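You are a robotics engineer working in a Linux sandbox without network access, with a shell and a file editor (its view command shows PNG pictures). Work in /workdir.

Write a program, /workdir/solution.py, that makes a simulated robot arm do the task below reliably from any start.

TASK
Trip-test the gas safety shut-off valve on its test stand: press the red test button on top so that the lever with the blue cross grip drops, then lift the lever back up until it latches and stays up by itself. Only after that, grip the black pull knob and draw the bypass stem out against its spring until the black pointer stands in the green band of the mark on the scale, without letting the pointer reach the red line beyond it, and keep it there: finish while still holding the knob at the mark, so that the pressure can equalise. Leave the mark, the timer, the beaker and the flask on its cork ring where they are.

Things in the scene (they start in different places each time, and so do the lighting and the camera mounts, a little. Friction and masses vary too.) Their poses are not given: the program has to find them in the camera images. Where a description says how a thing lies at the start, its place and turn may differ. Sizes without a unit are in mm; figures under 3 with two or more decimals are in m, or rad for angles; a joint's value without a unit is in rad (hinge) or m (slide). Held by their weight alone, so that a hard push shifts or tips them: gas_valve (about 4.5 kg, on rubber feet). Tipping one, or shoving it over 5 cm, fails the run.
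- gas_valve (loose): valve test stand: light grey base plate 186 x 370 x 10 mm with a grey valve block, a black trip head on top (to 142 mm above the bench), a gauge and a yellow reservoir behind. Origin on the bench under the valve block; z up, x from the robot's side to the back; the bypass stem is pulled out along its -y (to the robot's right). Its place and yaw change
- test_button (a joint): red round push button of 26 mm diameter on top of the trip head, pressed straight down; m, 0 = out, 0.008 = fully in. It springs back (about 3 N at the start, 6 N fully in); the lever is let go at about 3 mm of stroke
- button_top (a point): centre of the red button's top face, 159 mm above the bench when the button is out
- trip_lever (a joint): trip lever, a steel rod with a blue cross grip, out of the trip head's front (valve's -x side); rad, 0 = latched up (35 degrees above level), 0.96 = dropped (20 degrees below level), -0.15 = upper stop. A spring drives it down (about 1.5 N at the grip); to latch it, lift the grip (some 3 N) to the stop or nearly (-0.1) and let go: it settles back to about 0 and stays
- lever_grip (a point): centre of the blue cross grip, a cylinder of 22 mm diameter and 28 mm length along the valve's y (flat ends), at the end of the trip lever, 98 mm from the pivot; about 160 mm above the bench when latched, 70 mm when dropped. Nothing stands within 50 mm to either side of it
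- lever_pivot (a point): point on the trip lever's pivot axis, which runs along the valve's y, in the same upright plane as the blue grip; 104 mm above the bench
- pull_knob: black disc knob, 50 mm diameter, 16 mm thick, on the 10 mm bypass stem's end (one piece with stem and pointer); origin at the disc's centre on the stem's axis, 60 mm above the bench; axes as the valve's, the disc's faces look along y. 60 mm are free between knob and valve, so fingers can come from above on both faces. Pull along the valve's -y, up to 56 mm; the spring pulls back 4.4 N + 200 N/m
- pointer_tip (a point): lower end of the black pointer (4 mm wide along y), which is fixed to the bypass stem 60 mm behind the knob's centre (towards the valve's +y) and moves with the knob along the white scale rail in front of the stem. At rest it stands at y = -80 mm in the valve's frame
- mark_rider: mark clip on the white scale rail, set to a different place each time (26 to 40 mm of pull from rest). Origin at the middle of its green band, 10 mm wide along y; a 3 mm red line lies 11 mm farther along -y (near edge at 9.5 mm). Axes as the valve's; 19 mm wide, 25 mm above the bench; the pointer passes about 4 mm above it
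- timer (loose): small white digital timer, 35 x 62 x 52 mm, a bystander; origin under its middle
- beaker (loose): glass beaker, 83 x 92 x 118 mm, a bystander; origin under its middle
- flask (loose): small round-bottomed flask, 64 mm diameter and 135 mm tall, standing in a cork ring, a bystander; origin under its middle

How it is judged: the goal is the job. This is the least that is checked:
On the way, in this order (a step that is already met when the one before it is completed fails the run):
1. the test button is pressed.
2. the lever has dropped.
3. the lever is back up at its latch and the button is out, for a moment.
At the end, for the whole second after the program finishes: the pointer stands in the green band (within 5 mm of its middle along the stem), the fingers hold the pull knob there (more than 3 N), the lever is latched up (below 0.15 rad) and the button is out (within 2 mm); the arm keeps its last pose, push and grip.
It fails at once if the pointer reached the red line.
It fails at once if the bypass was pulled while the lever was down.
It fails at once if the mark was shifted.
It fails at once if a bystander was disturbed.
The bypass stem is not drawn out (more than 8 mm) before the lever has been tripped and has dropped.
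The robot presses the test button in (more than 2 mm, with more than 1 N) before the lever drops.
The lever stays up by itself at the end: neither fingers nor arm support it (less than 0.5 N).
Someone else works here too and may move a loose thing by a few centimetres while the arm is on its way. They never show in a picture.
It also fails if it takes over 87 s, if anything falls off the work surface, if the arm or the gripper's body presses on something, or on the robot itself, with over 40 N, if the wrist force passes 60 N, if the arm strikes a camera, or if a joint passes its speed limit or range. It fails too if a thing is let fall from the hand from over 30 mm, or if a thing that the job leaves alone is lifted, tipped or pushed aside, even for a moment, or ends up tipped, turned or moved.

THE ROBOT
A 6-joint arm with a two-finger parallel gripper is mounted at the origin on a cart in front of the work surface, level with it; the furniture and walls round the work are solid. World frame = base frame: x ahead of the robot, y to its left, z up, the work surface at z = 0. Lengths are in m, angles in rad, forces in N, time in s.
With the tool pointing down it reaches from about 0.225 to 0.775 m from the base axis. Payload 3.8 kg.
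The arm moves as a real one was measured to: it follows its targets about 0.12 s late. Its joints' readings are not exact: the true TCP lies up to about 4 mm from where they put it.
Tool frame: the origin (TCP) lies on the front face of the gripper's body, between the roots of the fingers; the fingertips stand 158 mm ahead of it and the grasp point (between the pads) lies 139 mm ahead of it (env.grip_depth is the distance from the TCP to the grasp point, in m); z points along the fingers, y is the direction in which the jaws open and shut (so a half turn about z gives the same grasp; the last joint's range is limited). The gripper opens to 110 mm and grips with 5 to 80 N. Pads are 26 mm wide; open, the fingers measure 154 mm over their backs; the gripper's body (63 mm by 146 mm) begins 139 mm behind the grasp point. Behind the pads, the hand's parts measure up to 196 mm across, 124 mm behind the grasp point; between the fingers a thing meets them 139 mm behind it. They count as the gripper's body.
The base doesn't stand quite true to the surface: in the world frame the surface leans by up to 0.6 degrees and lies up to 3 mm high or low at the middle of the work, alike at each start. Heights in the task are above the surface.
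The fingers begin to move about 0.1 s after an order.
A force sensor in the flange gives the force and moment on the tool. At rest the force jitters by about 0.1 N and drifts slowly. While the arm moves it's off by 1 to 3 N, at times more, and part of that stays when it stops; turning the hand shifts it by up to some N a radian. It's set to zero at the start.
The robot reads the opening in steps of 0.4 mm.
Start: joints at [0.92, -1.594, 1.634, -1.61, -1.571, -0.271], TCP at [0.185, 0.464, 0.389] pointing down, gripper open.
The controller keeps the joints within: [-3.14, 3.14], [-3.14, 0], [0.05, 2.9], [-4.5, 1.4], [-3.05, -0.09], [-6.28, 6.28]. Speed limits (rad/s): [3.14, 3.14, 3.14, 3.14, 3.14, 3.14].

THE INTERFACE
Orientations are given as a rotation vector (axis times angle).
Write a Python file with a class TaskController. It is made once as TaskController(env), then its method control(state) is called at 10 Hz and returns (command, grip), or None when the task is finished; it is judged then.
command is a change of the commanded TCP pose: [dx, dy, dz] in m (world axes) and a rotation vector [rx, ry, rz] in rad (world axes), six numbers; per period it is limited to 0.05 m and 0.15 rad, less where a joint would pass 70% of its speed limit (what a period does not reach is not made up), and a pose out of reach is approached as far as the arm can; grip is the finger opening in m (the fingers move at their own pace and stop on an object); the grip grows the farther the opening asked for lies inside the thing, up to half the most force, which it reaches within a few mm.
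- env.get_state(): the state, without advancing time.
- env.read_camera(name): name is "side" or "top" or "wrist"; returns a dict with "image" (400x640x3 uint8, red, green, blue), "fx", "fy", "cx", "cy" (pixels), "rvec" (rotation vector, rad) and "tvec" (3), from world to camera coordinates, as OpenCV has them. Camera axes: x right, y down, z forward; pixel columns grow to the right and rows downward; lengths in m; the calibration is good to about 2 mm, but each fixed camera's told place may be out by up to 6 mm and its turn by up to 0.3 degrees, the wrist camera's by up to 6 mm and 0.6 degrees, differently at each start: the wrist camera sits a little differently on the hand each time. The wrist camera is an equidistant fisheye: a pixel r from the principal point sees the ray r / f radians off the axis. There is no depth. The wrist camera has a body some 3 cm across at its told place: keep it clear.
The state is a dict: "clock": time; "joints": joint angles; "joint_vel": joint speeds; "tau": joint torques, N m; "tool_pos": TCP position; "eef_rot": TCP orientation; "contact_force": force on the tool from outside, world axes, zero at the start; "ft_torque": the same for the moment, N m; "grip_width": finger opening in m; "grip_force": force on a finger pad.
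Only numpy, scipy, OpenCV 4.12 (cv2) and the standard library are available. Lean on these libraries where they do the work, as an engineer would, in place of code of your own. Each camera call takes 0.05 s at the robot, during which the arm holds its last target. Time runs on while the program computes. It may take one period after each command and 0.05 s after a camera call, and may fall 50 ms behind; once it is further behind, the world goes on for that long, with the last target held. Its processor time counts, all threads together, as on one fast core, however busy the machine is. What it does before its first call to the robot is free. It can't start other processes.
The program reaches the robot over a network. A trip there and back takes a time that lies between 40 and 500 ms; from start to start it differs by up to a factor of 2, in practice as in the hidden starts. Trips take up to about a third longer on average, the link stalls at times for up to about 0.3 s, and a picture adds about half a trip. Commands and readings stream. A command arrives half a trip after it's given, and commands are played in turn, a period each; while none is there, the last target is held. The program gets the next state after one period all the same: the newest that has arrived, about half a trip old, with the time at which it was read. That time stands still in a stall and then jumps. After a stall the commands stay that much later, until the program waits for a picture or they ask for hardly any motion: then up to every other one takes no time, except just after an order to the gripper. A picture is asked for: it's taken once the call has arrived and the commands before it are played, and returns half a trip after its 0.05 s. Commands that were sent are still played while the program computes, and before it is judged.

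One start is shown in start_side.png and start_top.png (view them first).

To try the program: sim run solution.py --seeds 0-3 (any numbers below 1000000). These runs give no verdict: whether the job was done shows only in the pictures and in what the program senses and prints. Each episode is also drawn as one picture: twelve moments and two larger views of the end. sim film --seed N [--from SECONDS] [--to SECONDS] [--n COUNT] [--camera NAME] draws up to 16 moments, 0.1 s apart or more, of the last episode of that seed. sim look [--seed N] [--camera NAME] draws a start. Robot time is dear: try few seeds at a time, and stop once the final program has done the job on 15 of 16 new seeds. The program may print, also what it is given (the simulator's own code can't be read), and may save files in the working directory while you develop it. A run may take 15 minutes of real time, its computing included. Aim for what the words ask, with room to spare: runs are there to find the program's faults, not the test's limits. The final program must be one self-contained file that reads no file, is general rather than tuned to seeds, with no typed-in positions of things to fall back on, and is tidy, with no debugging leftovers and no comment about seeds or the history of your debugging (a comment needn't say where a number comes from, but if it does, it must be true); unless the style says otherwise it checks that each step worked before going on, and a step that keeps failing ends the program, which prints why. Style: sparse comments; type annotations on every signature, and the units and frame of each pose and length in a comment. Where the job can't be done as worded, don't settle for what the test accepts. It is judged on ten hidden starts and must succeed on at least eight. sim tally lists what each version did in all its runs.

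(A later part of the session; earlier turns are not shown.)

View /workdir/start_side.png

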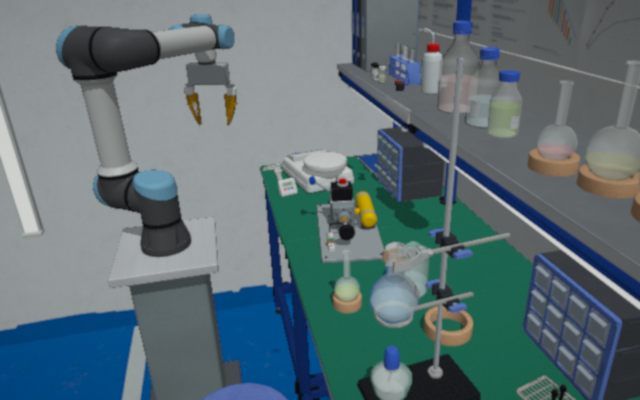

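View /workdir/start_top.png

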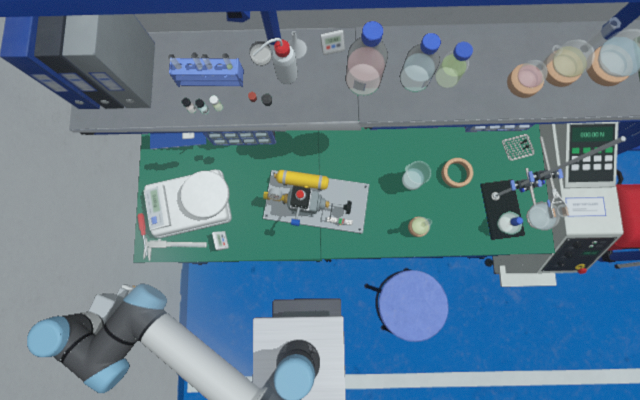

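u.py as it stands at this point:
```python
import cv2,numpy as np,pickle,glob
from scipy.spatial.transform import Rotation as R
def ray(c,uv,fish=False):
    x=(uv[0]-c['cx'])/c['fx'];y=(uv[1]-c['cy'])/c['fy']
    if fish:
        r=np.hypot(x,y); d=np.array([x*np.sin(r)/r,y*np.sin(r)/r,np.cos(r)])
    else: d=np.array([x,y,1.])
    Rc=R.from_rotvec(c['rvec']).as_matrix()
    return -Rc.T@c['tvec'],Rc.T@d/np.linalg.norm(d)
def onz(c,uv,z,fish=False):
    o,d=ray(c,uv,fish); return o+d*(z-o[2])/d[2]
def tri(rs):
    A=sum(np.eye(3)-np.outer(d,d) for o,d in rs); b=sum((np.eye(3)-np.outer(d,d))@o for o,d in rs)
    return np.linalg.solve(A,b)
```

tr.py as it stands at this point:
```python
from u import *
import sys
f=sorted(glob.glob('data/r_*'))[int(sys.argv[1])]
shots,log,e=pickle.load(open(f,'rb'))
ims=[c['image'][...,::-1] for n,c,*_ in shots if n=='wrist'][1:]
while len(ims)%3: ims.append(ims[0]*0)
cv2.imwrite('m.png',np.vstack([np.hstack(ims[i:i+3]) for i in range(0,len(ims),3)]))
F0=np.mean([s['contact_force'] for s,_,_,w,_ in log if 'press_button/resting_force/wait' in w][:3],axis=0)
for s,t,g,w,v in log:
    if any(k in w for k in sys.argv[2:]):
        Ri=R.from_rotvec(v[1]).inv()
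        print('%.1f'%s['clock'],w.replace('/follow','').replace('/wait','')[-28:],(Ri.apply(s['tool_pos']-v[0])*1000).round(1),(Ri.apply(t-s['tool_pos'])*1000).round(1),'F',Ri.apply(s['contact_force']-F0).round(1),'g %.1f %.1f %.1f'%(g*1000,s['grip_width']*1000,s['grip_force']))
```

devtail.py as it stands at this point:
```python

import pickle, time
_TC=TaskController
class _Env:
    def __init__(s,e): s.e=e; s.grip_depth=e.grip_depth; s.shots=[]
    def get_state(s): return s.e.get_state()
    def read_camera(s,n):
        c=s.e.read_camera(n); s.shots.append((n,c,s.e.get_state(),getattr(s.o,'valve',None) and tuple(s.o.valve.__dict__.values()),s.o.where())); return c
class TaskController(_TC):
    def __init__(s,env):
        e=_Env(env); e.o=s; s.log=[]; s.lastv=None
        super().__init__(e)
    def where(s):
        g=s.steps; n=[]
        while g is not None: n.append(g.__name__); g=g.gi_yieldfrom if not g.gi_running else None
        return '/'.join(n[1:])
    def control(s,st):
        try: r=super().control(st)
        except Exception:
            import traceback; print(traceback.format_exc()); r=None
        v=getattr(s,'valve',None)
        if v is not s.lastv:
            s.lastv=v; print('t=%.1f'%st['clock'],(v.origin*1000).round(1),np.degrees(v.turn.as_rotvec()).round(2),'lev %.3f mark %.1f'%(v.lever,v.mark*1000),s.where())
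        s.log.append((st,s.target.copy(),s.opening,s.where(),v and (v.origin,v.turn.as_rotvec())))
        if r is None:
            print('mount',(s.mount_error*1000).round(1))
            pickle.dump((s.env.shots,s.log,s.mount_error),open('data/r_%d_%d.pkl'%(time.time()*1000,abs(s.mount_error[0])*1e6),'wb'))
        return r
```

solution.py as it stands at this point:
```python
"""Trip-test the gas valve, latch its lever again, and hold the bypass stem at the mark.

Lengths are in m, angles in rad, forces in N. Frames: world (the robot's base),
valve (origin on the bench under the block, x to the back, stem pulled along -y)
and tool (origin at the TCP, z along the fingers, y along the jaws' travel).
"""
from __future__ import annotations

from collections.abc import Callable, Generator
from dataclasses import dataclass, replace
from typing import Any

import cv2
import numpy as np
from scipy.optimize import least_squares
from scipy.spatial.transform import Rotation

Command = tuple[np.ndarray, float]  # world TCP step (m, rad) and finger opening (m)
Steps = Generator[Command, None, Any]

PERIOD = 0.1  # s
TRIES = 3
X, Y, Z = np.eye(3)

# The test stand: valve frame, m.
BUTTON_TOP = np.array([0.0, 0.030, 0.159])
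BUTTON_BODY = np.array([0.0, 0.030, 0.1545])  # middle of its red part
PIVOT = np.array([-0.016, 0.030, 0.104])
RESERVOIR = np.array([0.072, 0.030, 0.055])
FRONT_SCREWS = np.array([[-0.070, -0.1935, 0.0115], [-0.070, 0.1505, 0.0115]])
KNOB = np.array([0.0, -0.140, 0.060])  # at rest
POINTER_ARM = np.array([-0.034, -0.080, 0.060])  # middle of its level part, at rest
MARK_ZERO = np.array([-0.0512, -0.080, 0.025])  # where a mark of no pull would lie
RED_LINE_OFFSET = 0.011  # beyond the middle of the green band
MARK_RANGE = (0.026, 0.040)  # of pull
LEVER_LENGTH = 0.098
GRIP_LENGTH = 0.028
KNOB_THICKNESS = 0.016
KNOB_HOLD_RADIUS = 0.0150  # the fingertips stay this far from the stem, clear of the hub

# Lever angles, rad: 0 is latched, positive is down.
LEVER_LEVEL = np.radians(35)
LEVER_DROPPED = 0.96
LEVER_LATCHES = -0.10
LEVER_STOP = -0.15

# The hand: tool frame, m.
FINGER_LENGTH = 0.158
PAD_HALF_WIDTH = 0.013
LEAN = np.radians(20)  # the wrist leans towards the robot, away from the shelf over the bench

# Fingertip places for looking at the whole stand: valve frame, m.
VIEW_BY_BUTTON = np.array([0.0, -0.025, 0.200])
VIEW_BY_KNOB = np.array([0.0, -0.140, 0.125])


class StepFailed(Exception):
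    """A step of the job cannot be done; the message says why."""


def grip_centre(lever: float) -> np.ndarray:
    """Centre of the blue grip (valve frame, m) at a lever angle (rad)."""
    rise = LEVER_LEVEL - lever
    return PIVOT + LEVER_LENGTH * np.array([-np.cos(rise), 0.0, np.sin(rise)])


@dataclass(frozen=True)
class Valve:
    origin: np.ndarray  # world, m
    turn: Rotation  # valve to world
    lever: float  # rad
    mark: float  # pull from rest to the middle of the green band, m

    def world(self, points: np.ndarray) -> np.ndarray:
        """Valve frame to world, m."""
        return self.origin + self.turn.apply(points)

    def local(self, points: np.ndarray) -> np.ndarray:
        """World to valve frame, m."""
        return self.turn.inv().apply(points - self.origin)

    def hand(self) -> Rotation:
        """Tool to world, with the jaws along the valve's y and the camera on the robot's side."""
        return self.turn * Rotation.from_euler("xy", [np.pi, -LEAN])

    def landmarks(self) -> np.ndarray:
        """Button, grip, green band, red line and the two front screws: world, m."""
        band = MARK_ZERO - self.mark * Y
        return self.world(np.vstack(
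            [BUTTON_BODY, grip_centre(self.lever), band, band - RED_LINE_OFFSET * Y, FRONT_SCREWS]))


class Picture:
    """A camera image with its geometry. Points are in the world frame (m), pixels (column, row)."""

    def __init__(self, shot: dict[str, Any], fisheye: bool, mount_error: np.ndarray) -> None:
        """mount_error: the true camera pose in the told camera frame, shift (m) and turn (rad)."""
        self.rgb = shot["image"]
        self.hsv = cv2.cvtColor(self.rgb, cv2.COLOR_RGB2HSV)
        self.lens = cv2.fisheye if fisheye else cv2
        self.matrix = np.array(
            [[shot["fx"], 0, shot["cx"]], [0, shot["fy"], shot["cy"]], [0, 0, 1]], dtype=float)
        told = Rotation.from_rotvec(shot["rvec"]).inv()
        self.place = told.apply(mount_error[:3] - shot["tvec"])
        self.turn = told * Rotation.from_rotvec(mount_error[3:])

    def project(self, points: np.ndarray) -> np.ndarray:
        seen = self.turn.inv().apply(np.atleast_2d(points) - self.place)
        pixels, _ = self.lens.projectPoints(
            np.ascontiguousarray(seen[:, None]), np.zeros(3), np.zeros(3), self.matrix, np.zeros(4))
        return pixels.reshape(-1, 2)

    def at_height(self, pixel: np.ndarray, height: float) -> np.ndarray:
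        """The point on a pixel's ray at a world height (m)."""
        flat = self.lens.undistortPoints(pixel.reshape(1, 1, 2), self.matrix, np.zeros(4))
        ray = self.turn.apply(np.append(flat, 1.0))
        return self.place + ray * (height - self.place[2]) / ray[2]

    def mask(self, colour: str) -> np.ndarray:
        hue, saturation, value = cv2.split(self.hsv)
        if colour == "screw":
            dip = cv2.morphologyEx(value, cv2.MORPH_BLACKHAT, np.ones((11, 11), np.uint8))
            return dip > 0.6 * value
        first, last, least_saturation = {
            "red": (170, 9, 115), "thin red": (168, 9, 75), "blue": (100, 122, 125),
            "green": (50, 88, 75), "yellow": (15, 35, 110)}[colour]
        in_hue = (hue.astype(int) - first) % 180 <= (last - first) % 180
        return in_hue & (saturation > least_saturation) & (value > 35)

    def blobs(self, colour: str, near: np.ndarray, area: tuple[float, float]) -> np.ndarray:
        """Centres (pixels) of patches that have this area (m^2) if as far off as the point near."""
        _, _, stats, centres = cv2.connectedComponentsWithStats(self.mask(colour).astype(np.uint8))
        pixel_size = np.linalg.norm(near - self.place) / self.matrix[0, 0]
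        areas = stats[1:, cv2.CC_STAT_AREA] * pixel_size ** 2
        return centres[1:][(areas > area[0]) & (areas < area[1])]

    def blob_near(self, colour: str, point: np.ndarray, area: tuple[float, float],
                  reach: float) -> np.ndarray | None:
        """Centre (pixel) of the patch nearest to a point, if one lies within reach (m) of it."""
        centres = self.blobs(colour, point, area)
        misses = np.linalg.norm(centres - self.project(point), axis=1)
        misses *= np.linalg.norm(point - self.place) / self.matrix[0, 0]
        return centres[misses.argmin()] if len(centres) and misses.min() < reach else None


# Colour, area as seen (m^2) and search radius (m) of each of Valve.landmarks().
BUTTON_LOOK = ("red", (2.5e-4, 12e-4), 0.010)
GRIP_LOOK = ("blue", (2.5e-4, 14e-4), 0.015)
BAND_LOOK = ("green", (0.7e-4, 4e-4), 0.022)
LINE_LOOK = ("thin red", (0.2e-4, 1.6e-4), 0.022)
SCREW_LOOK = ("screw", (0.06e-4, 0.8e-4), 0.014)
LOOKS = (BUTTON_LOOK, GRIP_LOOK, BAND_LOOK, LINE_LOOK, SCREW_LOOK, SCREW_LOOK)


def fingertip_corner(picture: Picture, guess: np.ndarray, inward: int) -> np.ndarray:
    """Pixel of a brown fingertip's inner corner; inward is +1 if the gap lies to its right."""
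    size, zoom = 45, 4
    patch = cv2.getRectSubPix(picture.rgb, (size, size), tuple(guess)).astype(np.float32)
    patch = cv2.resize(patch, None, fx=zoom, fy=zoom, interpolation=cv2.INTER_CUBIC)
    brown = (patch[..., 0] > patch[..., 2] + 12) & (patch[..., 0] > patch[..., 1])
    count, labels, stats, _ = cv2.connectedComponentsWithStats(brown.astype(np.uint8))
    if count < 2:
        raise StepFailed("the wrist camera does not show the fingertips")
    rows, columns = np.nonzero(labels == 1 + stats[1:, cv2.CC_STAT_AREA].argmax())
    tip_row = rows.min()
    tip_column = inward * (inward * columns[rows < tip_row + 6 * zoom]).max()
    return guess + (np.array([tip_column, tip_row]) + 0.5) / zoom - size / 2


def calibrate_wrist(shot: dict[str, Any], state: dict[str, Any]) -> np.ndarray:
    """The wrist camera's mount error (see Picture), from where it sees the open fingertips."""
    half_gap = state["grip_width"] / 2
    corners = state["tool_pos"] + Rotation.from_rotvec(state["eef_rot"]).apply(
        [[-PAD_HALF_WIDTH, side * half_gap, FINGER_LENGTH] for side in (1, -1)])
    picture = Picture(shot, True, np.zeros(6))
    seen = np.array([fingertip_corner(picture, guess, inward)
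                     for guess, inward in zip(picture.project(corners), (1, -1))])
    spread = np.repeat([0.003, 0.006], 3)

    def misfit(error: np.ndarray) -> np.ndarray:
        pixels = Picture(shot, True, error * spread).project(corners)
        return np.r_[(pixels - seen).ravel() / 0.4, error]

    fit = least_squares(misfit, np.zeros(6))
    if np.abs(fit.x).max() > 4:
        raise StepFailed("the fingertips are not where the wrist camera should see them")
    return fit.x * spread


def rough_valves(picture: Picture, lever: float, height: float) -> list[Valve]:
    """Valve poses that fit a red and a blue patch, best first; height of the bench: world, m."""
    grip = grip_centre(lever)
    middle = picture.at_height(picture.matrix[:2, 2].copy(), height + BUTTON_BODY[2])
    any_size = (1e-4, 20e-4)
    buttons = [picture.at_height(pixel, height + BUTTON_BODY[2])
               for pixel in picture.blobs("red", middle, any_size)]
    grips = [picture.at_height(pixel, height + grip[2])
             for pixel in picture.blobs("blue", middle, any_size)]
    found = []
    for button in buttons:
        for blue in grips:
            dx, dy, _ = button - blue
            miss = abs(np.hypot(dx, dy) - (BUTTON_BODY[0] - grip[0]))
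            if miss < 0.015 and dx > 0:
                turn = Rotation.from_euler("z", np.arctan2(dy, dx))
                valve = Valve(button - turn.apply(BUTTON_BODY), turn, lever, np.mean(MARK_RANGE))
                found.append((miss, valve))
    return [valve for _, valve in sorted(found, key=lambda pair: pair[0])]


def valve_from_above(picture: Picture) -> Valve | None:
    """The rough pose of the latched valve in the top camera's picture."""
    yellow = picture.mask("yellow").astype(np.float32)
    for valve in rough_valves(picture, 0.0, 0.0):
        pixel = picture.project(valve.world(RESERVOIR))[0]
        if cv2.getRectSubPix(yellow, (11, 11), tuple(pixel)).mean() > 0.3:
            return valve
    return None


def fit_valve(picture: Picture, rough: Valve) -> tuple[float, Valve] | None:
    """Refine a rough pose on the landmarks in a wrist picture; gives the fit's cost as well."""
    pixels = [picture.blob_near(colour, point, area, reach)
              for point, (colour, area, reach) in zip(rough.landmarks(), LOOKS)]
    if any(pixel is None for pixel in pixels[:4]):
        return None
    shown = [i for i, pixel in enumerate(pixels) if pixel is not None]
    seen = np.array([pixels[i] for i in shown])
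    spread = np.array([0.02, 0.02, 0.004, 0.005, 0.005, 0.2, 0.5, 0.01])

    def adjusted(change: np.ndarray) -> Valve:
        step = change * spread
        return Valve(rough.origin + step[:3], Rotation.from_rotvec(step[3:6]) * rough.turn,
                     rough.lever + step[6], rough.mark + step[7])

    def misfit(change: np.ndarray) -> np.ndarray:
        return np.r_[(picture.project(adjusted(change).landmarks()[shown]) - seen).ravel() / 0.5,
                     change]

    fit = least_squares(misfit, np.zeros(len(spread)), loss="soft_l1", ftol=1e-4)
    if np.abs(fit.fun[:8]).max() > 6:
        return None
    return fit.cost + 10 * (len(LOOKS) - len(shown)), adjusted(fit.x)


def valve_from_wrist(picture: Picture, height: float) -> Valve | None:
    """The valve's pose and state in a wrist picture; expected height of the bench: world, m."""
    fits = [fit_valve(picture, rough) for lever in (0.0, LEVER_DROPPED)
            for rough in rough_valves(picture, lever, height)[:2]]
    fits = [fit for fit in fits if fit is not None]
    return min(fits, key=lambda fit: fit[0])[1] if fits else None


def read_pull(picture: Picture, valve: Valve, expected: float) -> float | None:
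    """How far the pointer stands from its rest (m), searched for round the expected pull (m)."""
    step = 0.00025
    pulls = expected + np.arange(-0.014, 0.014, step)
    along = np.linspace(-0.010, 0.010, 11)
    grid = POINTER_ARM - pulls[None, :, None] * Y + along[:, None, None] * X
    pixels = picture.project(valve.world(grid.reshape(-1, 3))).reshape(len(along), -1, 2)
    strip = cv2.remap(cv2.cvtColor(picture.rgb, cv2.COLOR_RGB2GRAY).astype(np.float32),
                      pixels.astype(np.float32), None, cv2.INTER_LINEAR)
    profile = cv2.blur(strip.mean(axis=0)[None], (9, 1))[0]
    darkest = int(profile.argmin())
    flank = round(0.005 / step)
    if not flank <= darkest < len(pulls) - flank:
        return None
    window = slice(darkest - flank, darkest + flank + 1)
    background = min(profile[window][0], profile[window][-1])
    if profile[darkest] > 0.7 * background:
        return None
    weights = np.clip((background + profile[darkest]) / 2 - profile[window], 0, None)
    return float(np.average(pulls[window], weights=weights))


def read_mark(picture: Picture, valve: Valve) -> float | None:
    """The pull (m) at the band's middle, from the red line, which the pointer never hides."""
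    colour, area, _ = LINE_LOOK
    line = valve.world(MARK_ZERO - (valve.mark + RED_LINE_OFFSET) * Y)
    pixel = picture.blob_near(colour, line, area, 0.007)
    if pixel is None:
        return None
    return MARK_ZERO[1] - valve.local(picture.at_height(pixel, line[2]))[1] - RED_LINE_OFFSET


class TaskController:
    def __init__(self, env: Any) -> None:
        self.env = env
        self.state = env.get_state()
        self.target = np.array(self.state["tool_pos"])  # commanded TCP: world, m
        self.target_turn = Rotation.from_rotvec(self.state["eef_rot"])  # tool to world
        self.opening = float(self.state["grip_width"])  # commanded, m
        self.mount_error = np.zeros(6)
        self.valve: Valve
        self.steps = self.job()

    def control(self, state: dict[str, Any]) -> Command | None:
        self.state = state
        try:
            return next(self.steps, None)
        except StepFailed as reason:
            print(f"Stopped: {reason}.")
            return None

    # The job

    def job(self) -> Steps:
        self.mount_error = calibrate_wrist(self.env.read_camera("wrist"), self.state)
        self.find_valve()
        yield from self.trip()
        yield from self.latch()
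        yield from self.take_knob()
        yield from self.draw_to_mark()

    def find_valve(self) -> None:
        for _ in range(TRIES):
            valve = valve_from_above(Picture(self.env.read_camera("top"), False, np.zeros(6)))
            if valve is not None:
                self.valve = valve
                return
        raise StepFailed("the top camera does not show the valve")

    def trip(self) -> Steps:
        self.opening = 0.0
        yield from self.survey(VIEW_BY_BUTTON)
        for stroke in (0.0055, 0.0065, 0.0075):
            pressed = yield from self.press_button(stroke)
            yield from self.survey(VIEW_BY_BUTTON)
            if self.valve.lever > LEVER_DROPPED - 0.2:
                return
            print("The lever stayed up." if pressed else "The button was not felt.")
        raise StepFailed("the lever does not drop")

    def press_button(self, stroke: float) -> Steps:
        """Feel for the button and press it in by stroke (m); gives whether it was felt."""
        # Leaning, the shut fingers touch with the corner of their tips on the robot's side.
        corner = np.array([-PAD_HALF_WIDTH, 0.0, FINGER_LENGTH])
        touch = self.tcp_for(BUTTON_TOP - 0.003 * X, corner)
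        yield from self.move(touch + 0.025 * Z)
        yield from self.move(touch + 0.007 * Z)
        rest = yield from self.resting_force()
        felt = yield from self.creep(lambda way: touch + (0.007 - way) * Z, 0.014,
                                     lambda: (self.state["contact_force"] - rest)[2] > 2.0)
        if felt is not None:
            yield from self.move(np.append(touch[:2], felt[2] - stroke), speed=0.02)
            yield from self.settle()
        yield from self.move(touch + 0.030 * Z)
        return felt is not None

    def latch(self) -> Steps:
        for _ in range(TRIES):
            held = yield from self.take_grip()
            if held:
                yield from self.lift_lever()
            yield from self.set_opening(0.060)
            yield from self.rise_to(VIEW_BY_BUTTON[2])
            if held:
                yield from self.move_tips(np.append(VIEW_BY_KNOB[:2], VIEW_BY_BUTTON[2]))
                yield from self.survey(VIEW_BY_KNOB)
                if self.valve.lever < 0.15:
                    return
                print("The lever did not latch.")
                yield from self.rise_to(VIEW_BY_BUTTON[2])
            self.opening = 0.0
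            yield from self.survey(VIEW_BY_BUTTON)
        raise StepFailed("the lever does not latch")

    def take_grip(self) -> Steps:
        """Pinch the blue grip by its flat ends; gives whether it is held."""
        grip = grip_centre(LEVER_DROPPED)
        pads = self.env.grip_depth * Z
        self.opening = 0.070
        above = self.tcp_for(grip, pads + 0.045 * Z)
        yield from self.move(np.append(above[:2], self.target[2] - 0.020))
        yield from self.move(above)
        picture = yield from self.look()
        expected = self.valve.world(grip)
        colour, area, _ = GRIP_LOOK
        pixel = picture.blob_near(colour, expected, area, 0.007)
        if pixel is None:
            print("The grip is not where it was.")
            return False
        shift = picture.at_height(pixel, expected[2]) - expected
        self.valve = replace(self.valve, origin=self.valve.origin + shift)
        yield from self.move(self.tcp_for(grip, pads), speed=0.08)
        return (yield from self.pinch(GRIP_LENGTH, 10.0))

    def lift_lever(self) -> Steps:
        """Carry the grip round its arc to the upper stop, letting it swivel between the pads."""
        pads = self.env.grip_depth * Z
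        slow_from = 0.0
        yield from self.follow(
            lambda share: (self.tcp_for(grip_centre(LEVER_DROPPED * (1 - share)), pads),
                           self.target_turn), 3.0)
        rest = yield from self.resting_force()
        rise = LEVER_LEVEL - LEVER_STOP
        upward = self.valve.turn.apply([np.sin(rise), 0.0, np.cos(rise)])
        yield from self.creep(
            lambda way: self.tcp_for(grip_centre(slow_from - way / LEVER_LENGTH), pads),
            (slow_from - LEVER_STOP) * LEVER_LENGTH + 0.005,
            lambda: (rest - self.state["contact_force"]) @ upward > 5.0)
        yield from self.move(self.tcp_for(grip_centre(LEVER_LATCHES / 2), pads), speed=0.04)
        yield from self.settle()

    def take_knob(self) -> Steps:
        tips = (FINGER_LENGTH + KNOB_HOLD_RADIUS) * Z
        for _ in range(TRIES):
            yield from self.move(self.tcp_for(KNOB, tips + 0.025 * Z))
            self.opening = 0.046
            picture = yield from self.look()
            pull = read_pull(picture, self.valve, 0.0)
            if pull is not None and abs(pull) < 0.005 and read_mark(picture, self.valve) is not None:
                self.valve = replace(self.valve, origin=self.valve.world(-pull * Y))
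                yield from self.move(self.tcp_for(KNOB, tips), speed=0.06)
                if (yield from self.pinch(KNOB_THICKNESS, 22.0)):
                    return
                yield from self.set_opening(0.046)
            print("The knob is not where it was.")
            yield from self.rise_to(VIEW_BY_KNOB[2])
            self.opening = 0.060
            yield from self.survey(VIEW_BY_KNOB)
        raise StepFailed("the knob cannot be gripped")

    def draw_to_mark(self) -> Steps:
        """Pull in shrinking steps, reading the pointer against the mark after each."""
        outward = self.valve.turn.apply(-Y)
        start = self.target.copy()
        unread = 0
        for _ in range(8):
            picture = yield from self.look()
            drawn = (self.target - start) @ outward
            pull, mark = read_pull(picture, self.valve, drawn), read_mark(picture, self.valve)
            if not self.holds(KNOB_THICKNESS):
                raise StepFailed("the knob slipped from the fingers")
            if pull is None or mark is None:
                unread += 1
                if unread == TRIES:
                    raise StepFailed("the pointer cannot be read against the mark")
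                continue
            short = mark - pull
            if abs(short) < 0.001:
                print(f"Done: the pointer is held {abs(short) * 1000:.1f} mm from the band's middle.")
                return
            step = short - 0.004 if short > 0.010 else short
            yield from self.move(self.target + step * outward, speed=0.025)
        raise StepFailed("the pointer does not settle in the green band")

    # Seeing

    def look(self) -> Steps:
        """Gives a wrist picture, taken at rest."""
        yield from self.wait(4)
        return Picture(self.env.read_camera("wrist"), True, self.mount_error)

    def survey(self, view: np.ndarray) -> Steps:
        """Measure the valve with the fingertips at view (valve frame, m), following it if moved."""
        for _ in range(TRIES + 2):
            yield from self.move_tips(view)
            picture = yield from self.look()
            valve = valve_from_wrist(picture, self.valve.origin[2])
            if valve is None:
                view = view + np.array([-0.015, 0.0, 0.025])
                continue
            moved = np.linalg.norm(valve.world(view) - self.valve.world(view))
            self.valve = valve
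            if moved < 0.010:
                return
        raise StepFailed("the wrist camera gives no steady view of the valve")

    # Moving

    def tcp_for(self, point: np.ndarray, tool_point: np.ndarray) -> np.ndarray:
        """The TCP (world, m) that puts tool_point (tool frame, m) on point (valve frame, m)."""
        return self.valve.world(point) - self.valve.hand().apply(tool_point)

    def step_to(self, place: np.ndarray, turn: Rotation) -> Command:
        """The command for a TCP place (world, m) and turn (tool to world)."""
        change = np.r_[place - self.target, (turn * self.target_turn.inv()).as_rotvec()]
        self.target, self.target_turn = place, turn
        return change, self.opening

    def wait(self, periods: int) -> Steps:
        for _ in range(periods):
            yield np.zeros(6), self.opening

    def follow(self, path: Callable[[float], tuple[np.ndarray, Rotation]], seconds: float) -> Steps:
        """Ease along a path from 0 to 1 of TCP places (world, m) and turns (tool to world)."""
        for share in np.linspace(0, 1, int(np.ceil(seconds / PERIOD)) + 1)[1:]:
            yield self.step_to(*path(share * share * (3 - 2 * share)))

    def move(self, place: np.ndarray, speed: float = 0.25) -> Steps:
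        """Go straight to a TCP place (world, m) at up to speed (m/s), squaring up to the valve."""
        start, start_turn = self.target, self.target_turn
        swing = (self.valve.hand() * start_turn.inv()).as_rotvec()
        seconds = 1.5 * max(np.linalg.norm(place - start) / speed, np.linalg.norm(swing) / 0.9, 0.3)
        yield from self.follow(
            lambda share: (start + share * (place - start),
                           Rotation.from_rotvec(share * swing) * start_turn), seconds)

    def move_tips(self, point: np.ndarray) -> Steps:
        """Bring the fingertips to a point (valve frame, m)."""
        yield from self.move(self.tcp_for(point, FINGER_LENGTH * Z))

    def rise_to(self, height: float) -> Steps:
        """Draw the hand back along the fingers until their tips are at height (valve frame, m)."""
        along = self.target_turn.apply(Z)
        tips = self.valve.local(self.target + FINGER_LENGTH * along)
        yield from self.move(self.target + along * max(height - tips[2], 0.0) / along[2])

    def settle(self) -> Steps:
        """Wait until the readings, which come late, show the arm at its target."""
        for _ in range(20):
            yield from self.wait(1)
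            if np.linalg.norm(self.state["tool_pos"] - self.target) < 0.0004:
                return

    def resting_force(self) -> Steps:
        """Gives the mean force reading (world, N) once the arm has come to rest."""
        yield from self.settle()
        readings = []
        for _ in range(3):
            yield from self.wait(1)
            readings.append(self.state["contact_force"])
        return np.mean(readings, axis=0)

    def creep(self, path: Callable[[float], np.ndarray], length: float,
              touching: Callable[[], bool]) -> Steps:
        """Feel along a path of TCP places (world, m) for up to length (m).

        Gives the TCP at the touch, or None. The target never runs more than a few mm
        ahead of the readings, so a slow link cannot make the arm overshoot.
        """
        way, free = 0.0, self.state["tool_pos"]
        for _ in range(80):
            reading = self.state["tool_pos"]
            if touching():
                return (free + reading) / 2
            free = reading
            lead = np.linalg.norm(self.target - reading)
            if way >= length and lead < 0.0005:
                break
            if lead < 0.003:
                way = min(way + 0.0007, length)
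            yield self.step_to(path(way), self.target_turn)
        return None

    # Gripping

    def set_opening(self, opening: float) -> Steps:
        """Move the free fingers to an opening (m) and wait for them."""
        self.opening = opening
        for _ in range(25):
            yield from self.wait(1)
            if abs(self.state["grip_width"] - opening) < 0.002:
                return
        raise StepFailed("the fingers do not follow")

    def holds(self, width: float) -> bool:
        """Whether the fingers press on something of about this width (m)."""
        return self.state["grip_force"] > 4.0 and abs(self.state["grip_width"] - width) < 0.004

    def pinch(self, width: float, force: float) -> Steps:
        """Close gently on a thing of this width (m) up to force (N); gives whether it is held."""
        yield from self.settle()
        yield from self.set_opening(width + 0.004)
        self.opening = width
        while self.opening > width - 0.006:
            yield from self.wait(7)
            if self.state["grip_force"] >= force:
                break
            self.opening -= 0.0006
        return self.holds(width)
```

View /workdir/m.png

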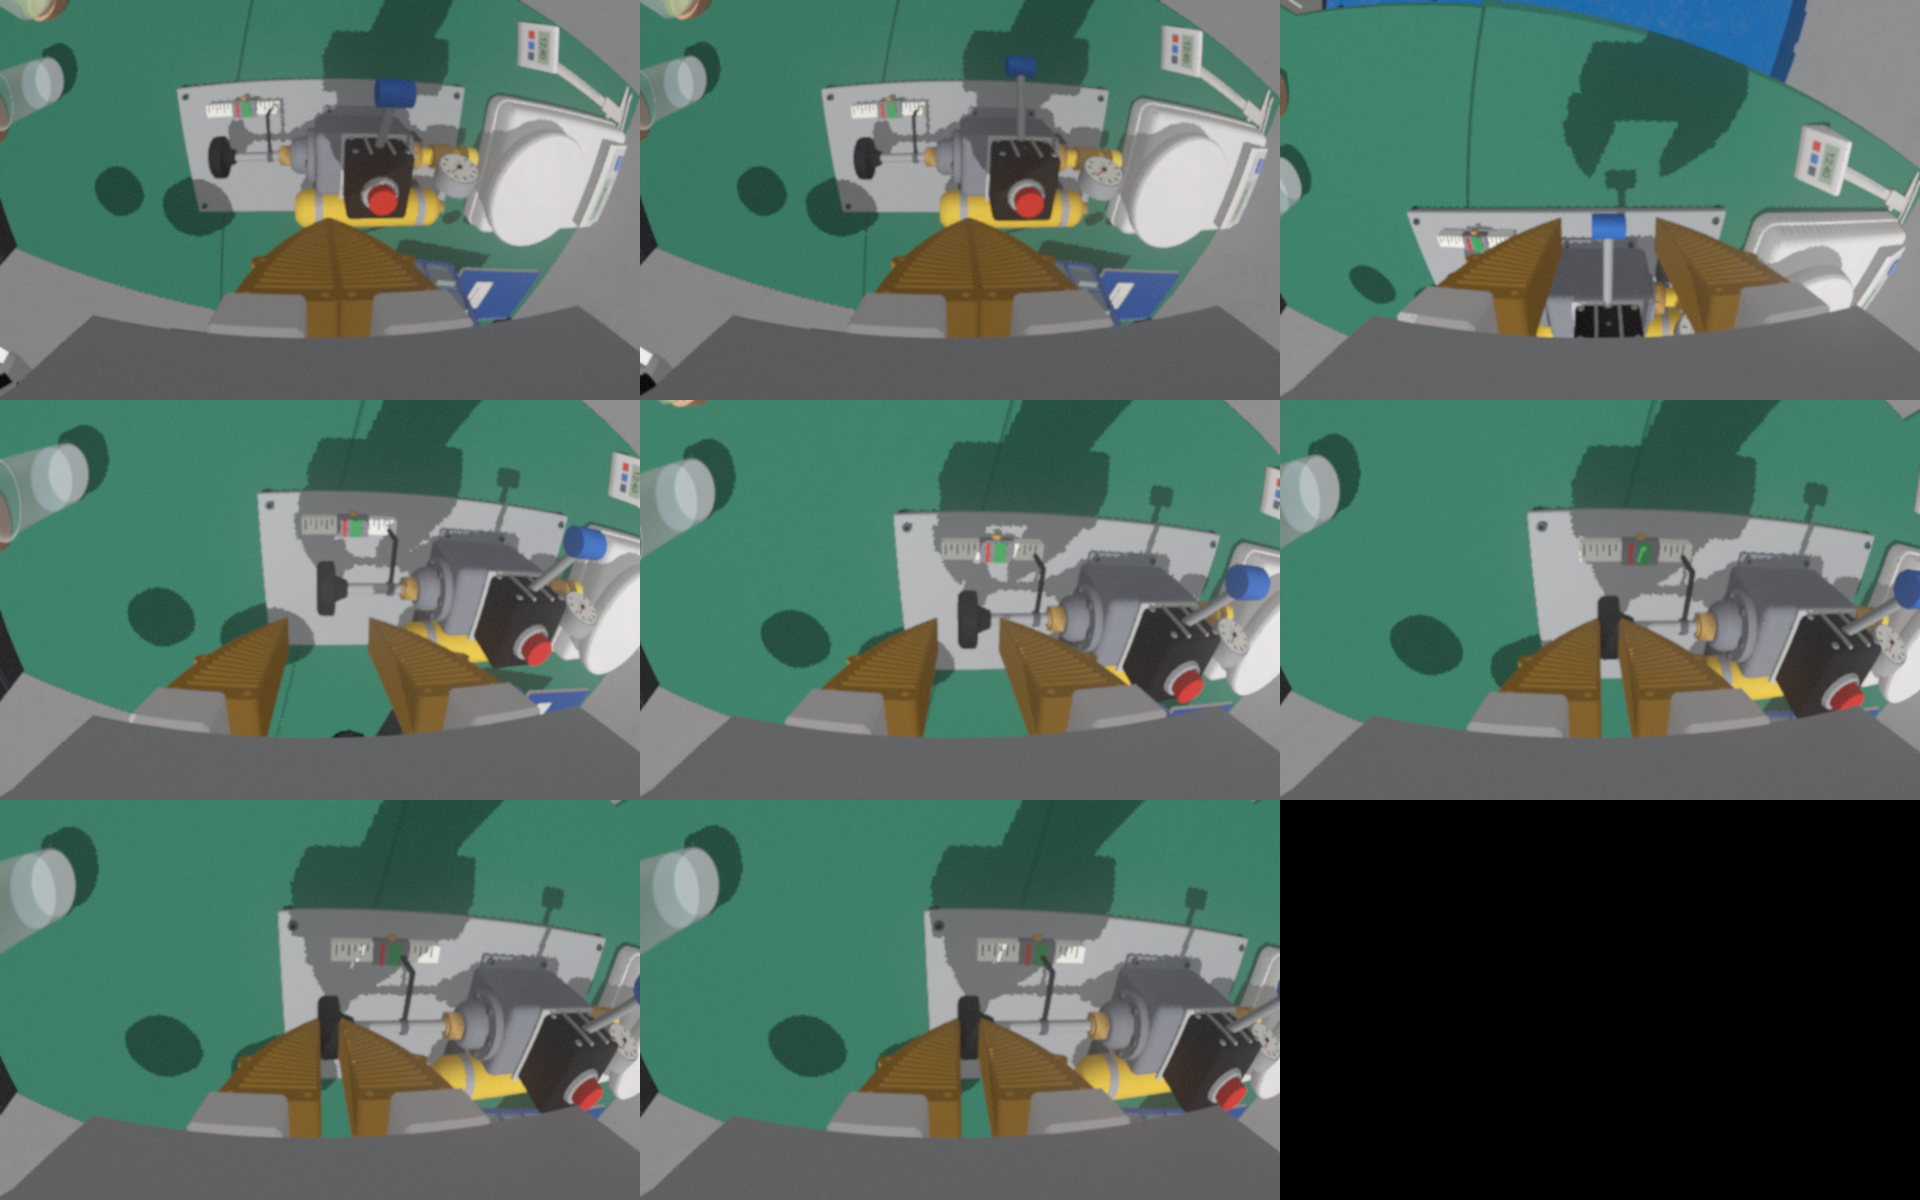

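```bash
cd /workdir; python3 - <<'E'
s=open('solution.py').read()
def rep(a,b):
    global s
    assert s.count(a)==1,a
    s=s.replace(a,b)
rep("(0.0055, 0.0065, 0.0075)","(0.007, 0.008, 0.009)")
rep("""        slow_from = 0.0
""","")
rep("""            lambda way: self.tcp_for(grip_centre(slow_from - way / LEVER_LENGTH), pads),
            (slow_from - LEVER_STOP) * LEVER_LENGTH + 0.005,""","""            lambda way: self.tcp_for(grip_centre(-way / LEVER_LENGTH), pads),
            -LEVER_STOP * LEVER_LENGTH + 0.009,""")
rep("self.target) < 0.0004","self.target) < 0.0012")
rep("lead < 0.0005","lead < 0.0012")
rep("range(80)","range(100)")
rep("self.pinch(GRIP_LENGTH, 10.0)","self.pinch(GRIP_LENGTH, 0.0018)")
rep("self.pinch(KNOB_THICKNESS, 22.0)","self.pinch(KNOB_THICKNESS, 0.0025)")
s=s[:s.index("    def pinch(")]+'''    def pinch(self, width: float, squeeze: float) -> Steps:
        """Close gently to squeeze (m) inside a thing of this width (m); gives whether it is held."""
        yield from self.settle()
        for opening in np.linspace(width + 0.008, width - squeeze, 8):
            self.opening = float(opening)
            yield from self.wait(1)
        for _ in range(20):
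            yield from self.wait(1)
            if self.holds(width):
                yield from self.wait(3)
                return True
        return False
'''
open('solution.py','w').write(s)
E
cat > summ.py <<'E'
from u import *
import sys
fs=sorted(glob.glob('data/r_*'))[-int(sys.argv[1]):]
tiles=[]
for f in fs:
    shots,log,e=pickle.load(open(f,'rb'))
    F0=np.mean([s['contact_force'] for s,_,_,w,_ in log if 'press_button/resting_force/wait' in w][:3],axis=0)
    def seg(k): return [(R.from_rotvec(v[1]).inv().apply(s['tool_pos']-v[0])*1000,R.from_rotvec(v[1]).inv().apply(s['contact_force']-F0),s['grip_force']) for s,t,g,w,v in log if k in w]
    p=seg('press_button'); c=[x for x in p if x[1][2]>2 and x[0][2]<318]
    l=seg('lift_lever'); top=max(l,key=lambda x:x[0][2]); d=seg('draw'); k=seg('take_knob/pinch')
    pk=lambda q:max(q,key=lambda x:np.linalg.norm(x[1]))[1].round(0)
    print('e%5.1f'%(e[0]*1000),'T%.0f'%log[-1][0]['clock'],'touch %.1f low %.1f'%(c[0][0][2]-311.9,min(x[0][2] for x in p)-c[0][0][2]),pk(c),'| lever way %.1f'%np.linalg.norm(top[0]-[-143.8,30,290.7]),pk(l),'g%.0f'%l[5][2],'| pinch',pk(k),'pull',pk(d),'g%.0f'%d[-1][2])
    im=shots[-1][1]['image'][...,::-1]; tiles.append(cv2.resize(im[125:255,290:440],None,fx=3,fy=3,interpolation=cv2.INTER_CUBIC))
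    cv2.putText(tiles[-1],'%.1f'%(e[0]*1000),(5,20),0,.7,(0,255,255),2)
while len(tiles)%4: tiles.append(tiles[0]*0)
cv2.imwrite('m.png',np.vstack([np.hstack(tiles[i:i+4]) for i in range(0,len(tiles),4)]))
E
sed -i 's/^import pickle, time/import pickle, time\nnp.set_printoptions(suppress=True)/' devtail.py
cat solution.py devtail.py > dev.py; sim run dev.py --seeds 2-5; python3 summ.py 4
```

View /workdir/m.png

```text
seed 2: ran (41.08 s)
  peaks (forces smoothed over 0.04 s; joint_speed as a share of its limit): {'wrist_N': 14.45, 'joint_speed': 0.43}
  printed:
    t=0.0 [576.5  48.1   0. ] [  0.     0.   -11.87] lev 0.000 mark 33.0 trip/survey/move_tips/move/follow
    t=4.4 [566.1  48.1   1.1] [  0.04  -0.13 -11.23] lev -0.012 mark 34.9 trip/survey/move_tips/move/follow
    t=5.9 [566.5  48.2   0.3] [  0.04  -0.15 -11.15] lev -0.009 mark 35.1 trip/press_button/move/follow
    t=12.2 [566.6  48.1   0.1] [  0.06  -0.09 -11.12] lev 0.947 mark 35.1 latch/take_grip/move/follow
    t=14.6 [566.4  48.3   0.1] [  0.06  -0.09 -11.12] lev 0.947 mark 35.1 latch/take_grip/move/follow
    t=30.2 [565.9  45.7   0.2] [  0.11  -0.17 -11.22] lev -0.012 mark 31.5 take_knob/move/follow
    t=31.5 [566.4  48.1   0.3] [  0.11  -0.17 -11.22] lev -0.012 mark 31.5 take_knob/move/follow
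    Done: the pointer is held 0.2 mm from the band's middle.
    mount [ 0.1 -4.3  1.2  3.9 -0.1 -1.8]
seed 3: ran (39.58 s)
  peaks (forces smoothed over 0.04 s; joint_speed as a share of its limit): {'wrist_N': 14.52, 'joint_speed': 0.45}
  printed:
    t=0.0 [557.  -58.9   0. ] [0.   0.   2.98] lev 0.000 mark 33.0 trip/survey/move_tips/move/follow
    t=5.0 [552.2 -53.3   0.8] [-0.2  -0.15  2.69] lev -0.007 mark 28.0 trip/press_button/move/follow
    t=11.4 [552.  -53.3   1.4] [-0.06 -0.13  2.83] lev 0.968 mark 27.8 latch/take_grip/move/follow
    t=13.6 [551.4 -52.3   1.4] [-0.06 -0.13  2.83] lev 0.968 mark 27.8 latch/take_grip/move/follow
    t=29.1 [552.  -55.5   1.5] [ 0.04 -0.21  2.64] lev -0.013 mark 24.8 take_knob/move/follow
    t=30.5 [551.9 -53.1   1.5] [ 0.04 -0.21  2.64] lev -0.013 mark 24.8 take_knob/move/follow
    Done: the pointer is held 0.0 mm from the band's middle.
    mount [ 1.1 -2.   4.4  1.9  0.9  4.5]
seed 4: ran (36.99 s, 0.06 s of it while the program computed)
  peaks (forces smoothed over 0.04 s; joint_speed as a share of its limit): {'wrist_N': 16.19, 'joint_speed': 0.41}
  printed:
    t=0.0 [589. -12.   0.] [  0.     0.   -12.04] lev 0.000 mark 33.0 trip/survey/move_tips/move/follow
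    t=4.7 [592.  -12.   -2.6] [ -0.32  -0.19 -11.37] lev -0.003 mark 35.1 trip/press_button/move/follow
    t=10.0 [592.1 -11.9  -2.7] [ -0.12  -0.19 -11.24] lev 0.959 mark 35.4 latch/take_grip/move/follow
    t=12.2 [592.1 -10.6  -2.7] [ -0.12  -0.19 -11.24] lev 0.959 mark 35.4 latch/take_grip/move/follow
    t=26.6 [592.  -11.2  -4.5] [ -0.03  -0.35 -11.2 ] lev -0.014 mark 34.5 take_knob/move/follow
    t=27.9 [592.  -10.8  -4.5] [ -0.03  -0.35 -11.2 ] lev -0.014 mark 34.5 take_knob/move/follow
    Done: the pointer is held 0.1 mm from the band's middle.
    mount [ 1.   0.2  1.8 -0.2  1.   4.9]
seed 5: ran (39.37 s, 0.05 s of it while the program computed)
  peaks (forces smoothed over 0.04 s; joint_speed as a share of its limit): {'wrist_N': 14.85, 'joint_speed': 0.46}
  printed:
    t=0.0 [513.4 -16.9   0. ] [ 0.    0.   -6.93] lev 0.000 mark 33.0 trip/survey/move_tips/move/follow
    t=4.8 [512.1 -14.8  -1.6] [-0.16 -0.24 -5.61] lev -0.007 mark 27.5 trip/press_button/move/follow
    t=11.1 [512.1 -14.7  -2.3] [-0.13 -0.1  -5.54] lev 0.953 mark 27.6 latch/take_grip/move/follow
    t=13.4 [512.  -13.8  -2.3] [-0.13 -0.1  -5.54] lev 0.953 mark 27.6 latch/take_grip/move/follow
    t=28.9 [512.3 -14.   -4.1] [ 0.07 -0.23 -5.48] lev -0.013 mark 26.7 take_knob/move/follow
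    t=30.2 [512.4 -13.4  -4.1] [ 0.07 -0.23 -5.48] lev -0.013 mark 26.7 take_knob/move/follow
    Done: the pointer is held 0.2 mm from the band's middle.
    mount [-0.2  2.4  3.7 -2.1 -0.6 -4.5]
seed 2 drawn, picture: /workdir/pics/film_9_2.png
seed 3 drawn, picture: /workdir/pics/film_9_3.png
seed 4 drawn, picture: /workdir/pics/film_9_4.png
seed 5 drawn, picture: /workdir/pics/film_9_5.png
4 run
e  1.0 T35 touch 1.2 low -6.2 [-1.  1.  5.] | lever way 19.7 [-15.  -1.  -3.] g13 | pinch [-0. -0. -1.] pull [-8. 12.  8.] g20
e  1.1 T38 touch -1.9 low -6.4 [-1.  0.  6.] | lever way 19.8 [-14.   0.  -4.] g13 | pinch [0. 4. 1.] pull [-4. 10.  7.] g14
e -0.2 T37 touch -0.0 low -6.4 [-1.  1.  6.] | lever way 19.9 [-15.  -2.  -4.] g13 | pinch [ 1. -3. -1.] pull [-7. 10.  8.] g19
e  0.1 T39 touch -2.4 low -6.1 [-1. -0.  5.] | lever way 19.5 [-13.   1.  -3.] g13 | pinch [-0.  2.  1.] pull [-5. 12.  7.] g15
```

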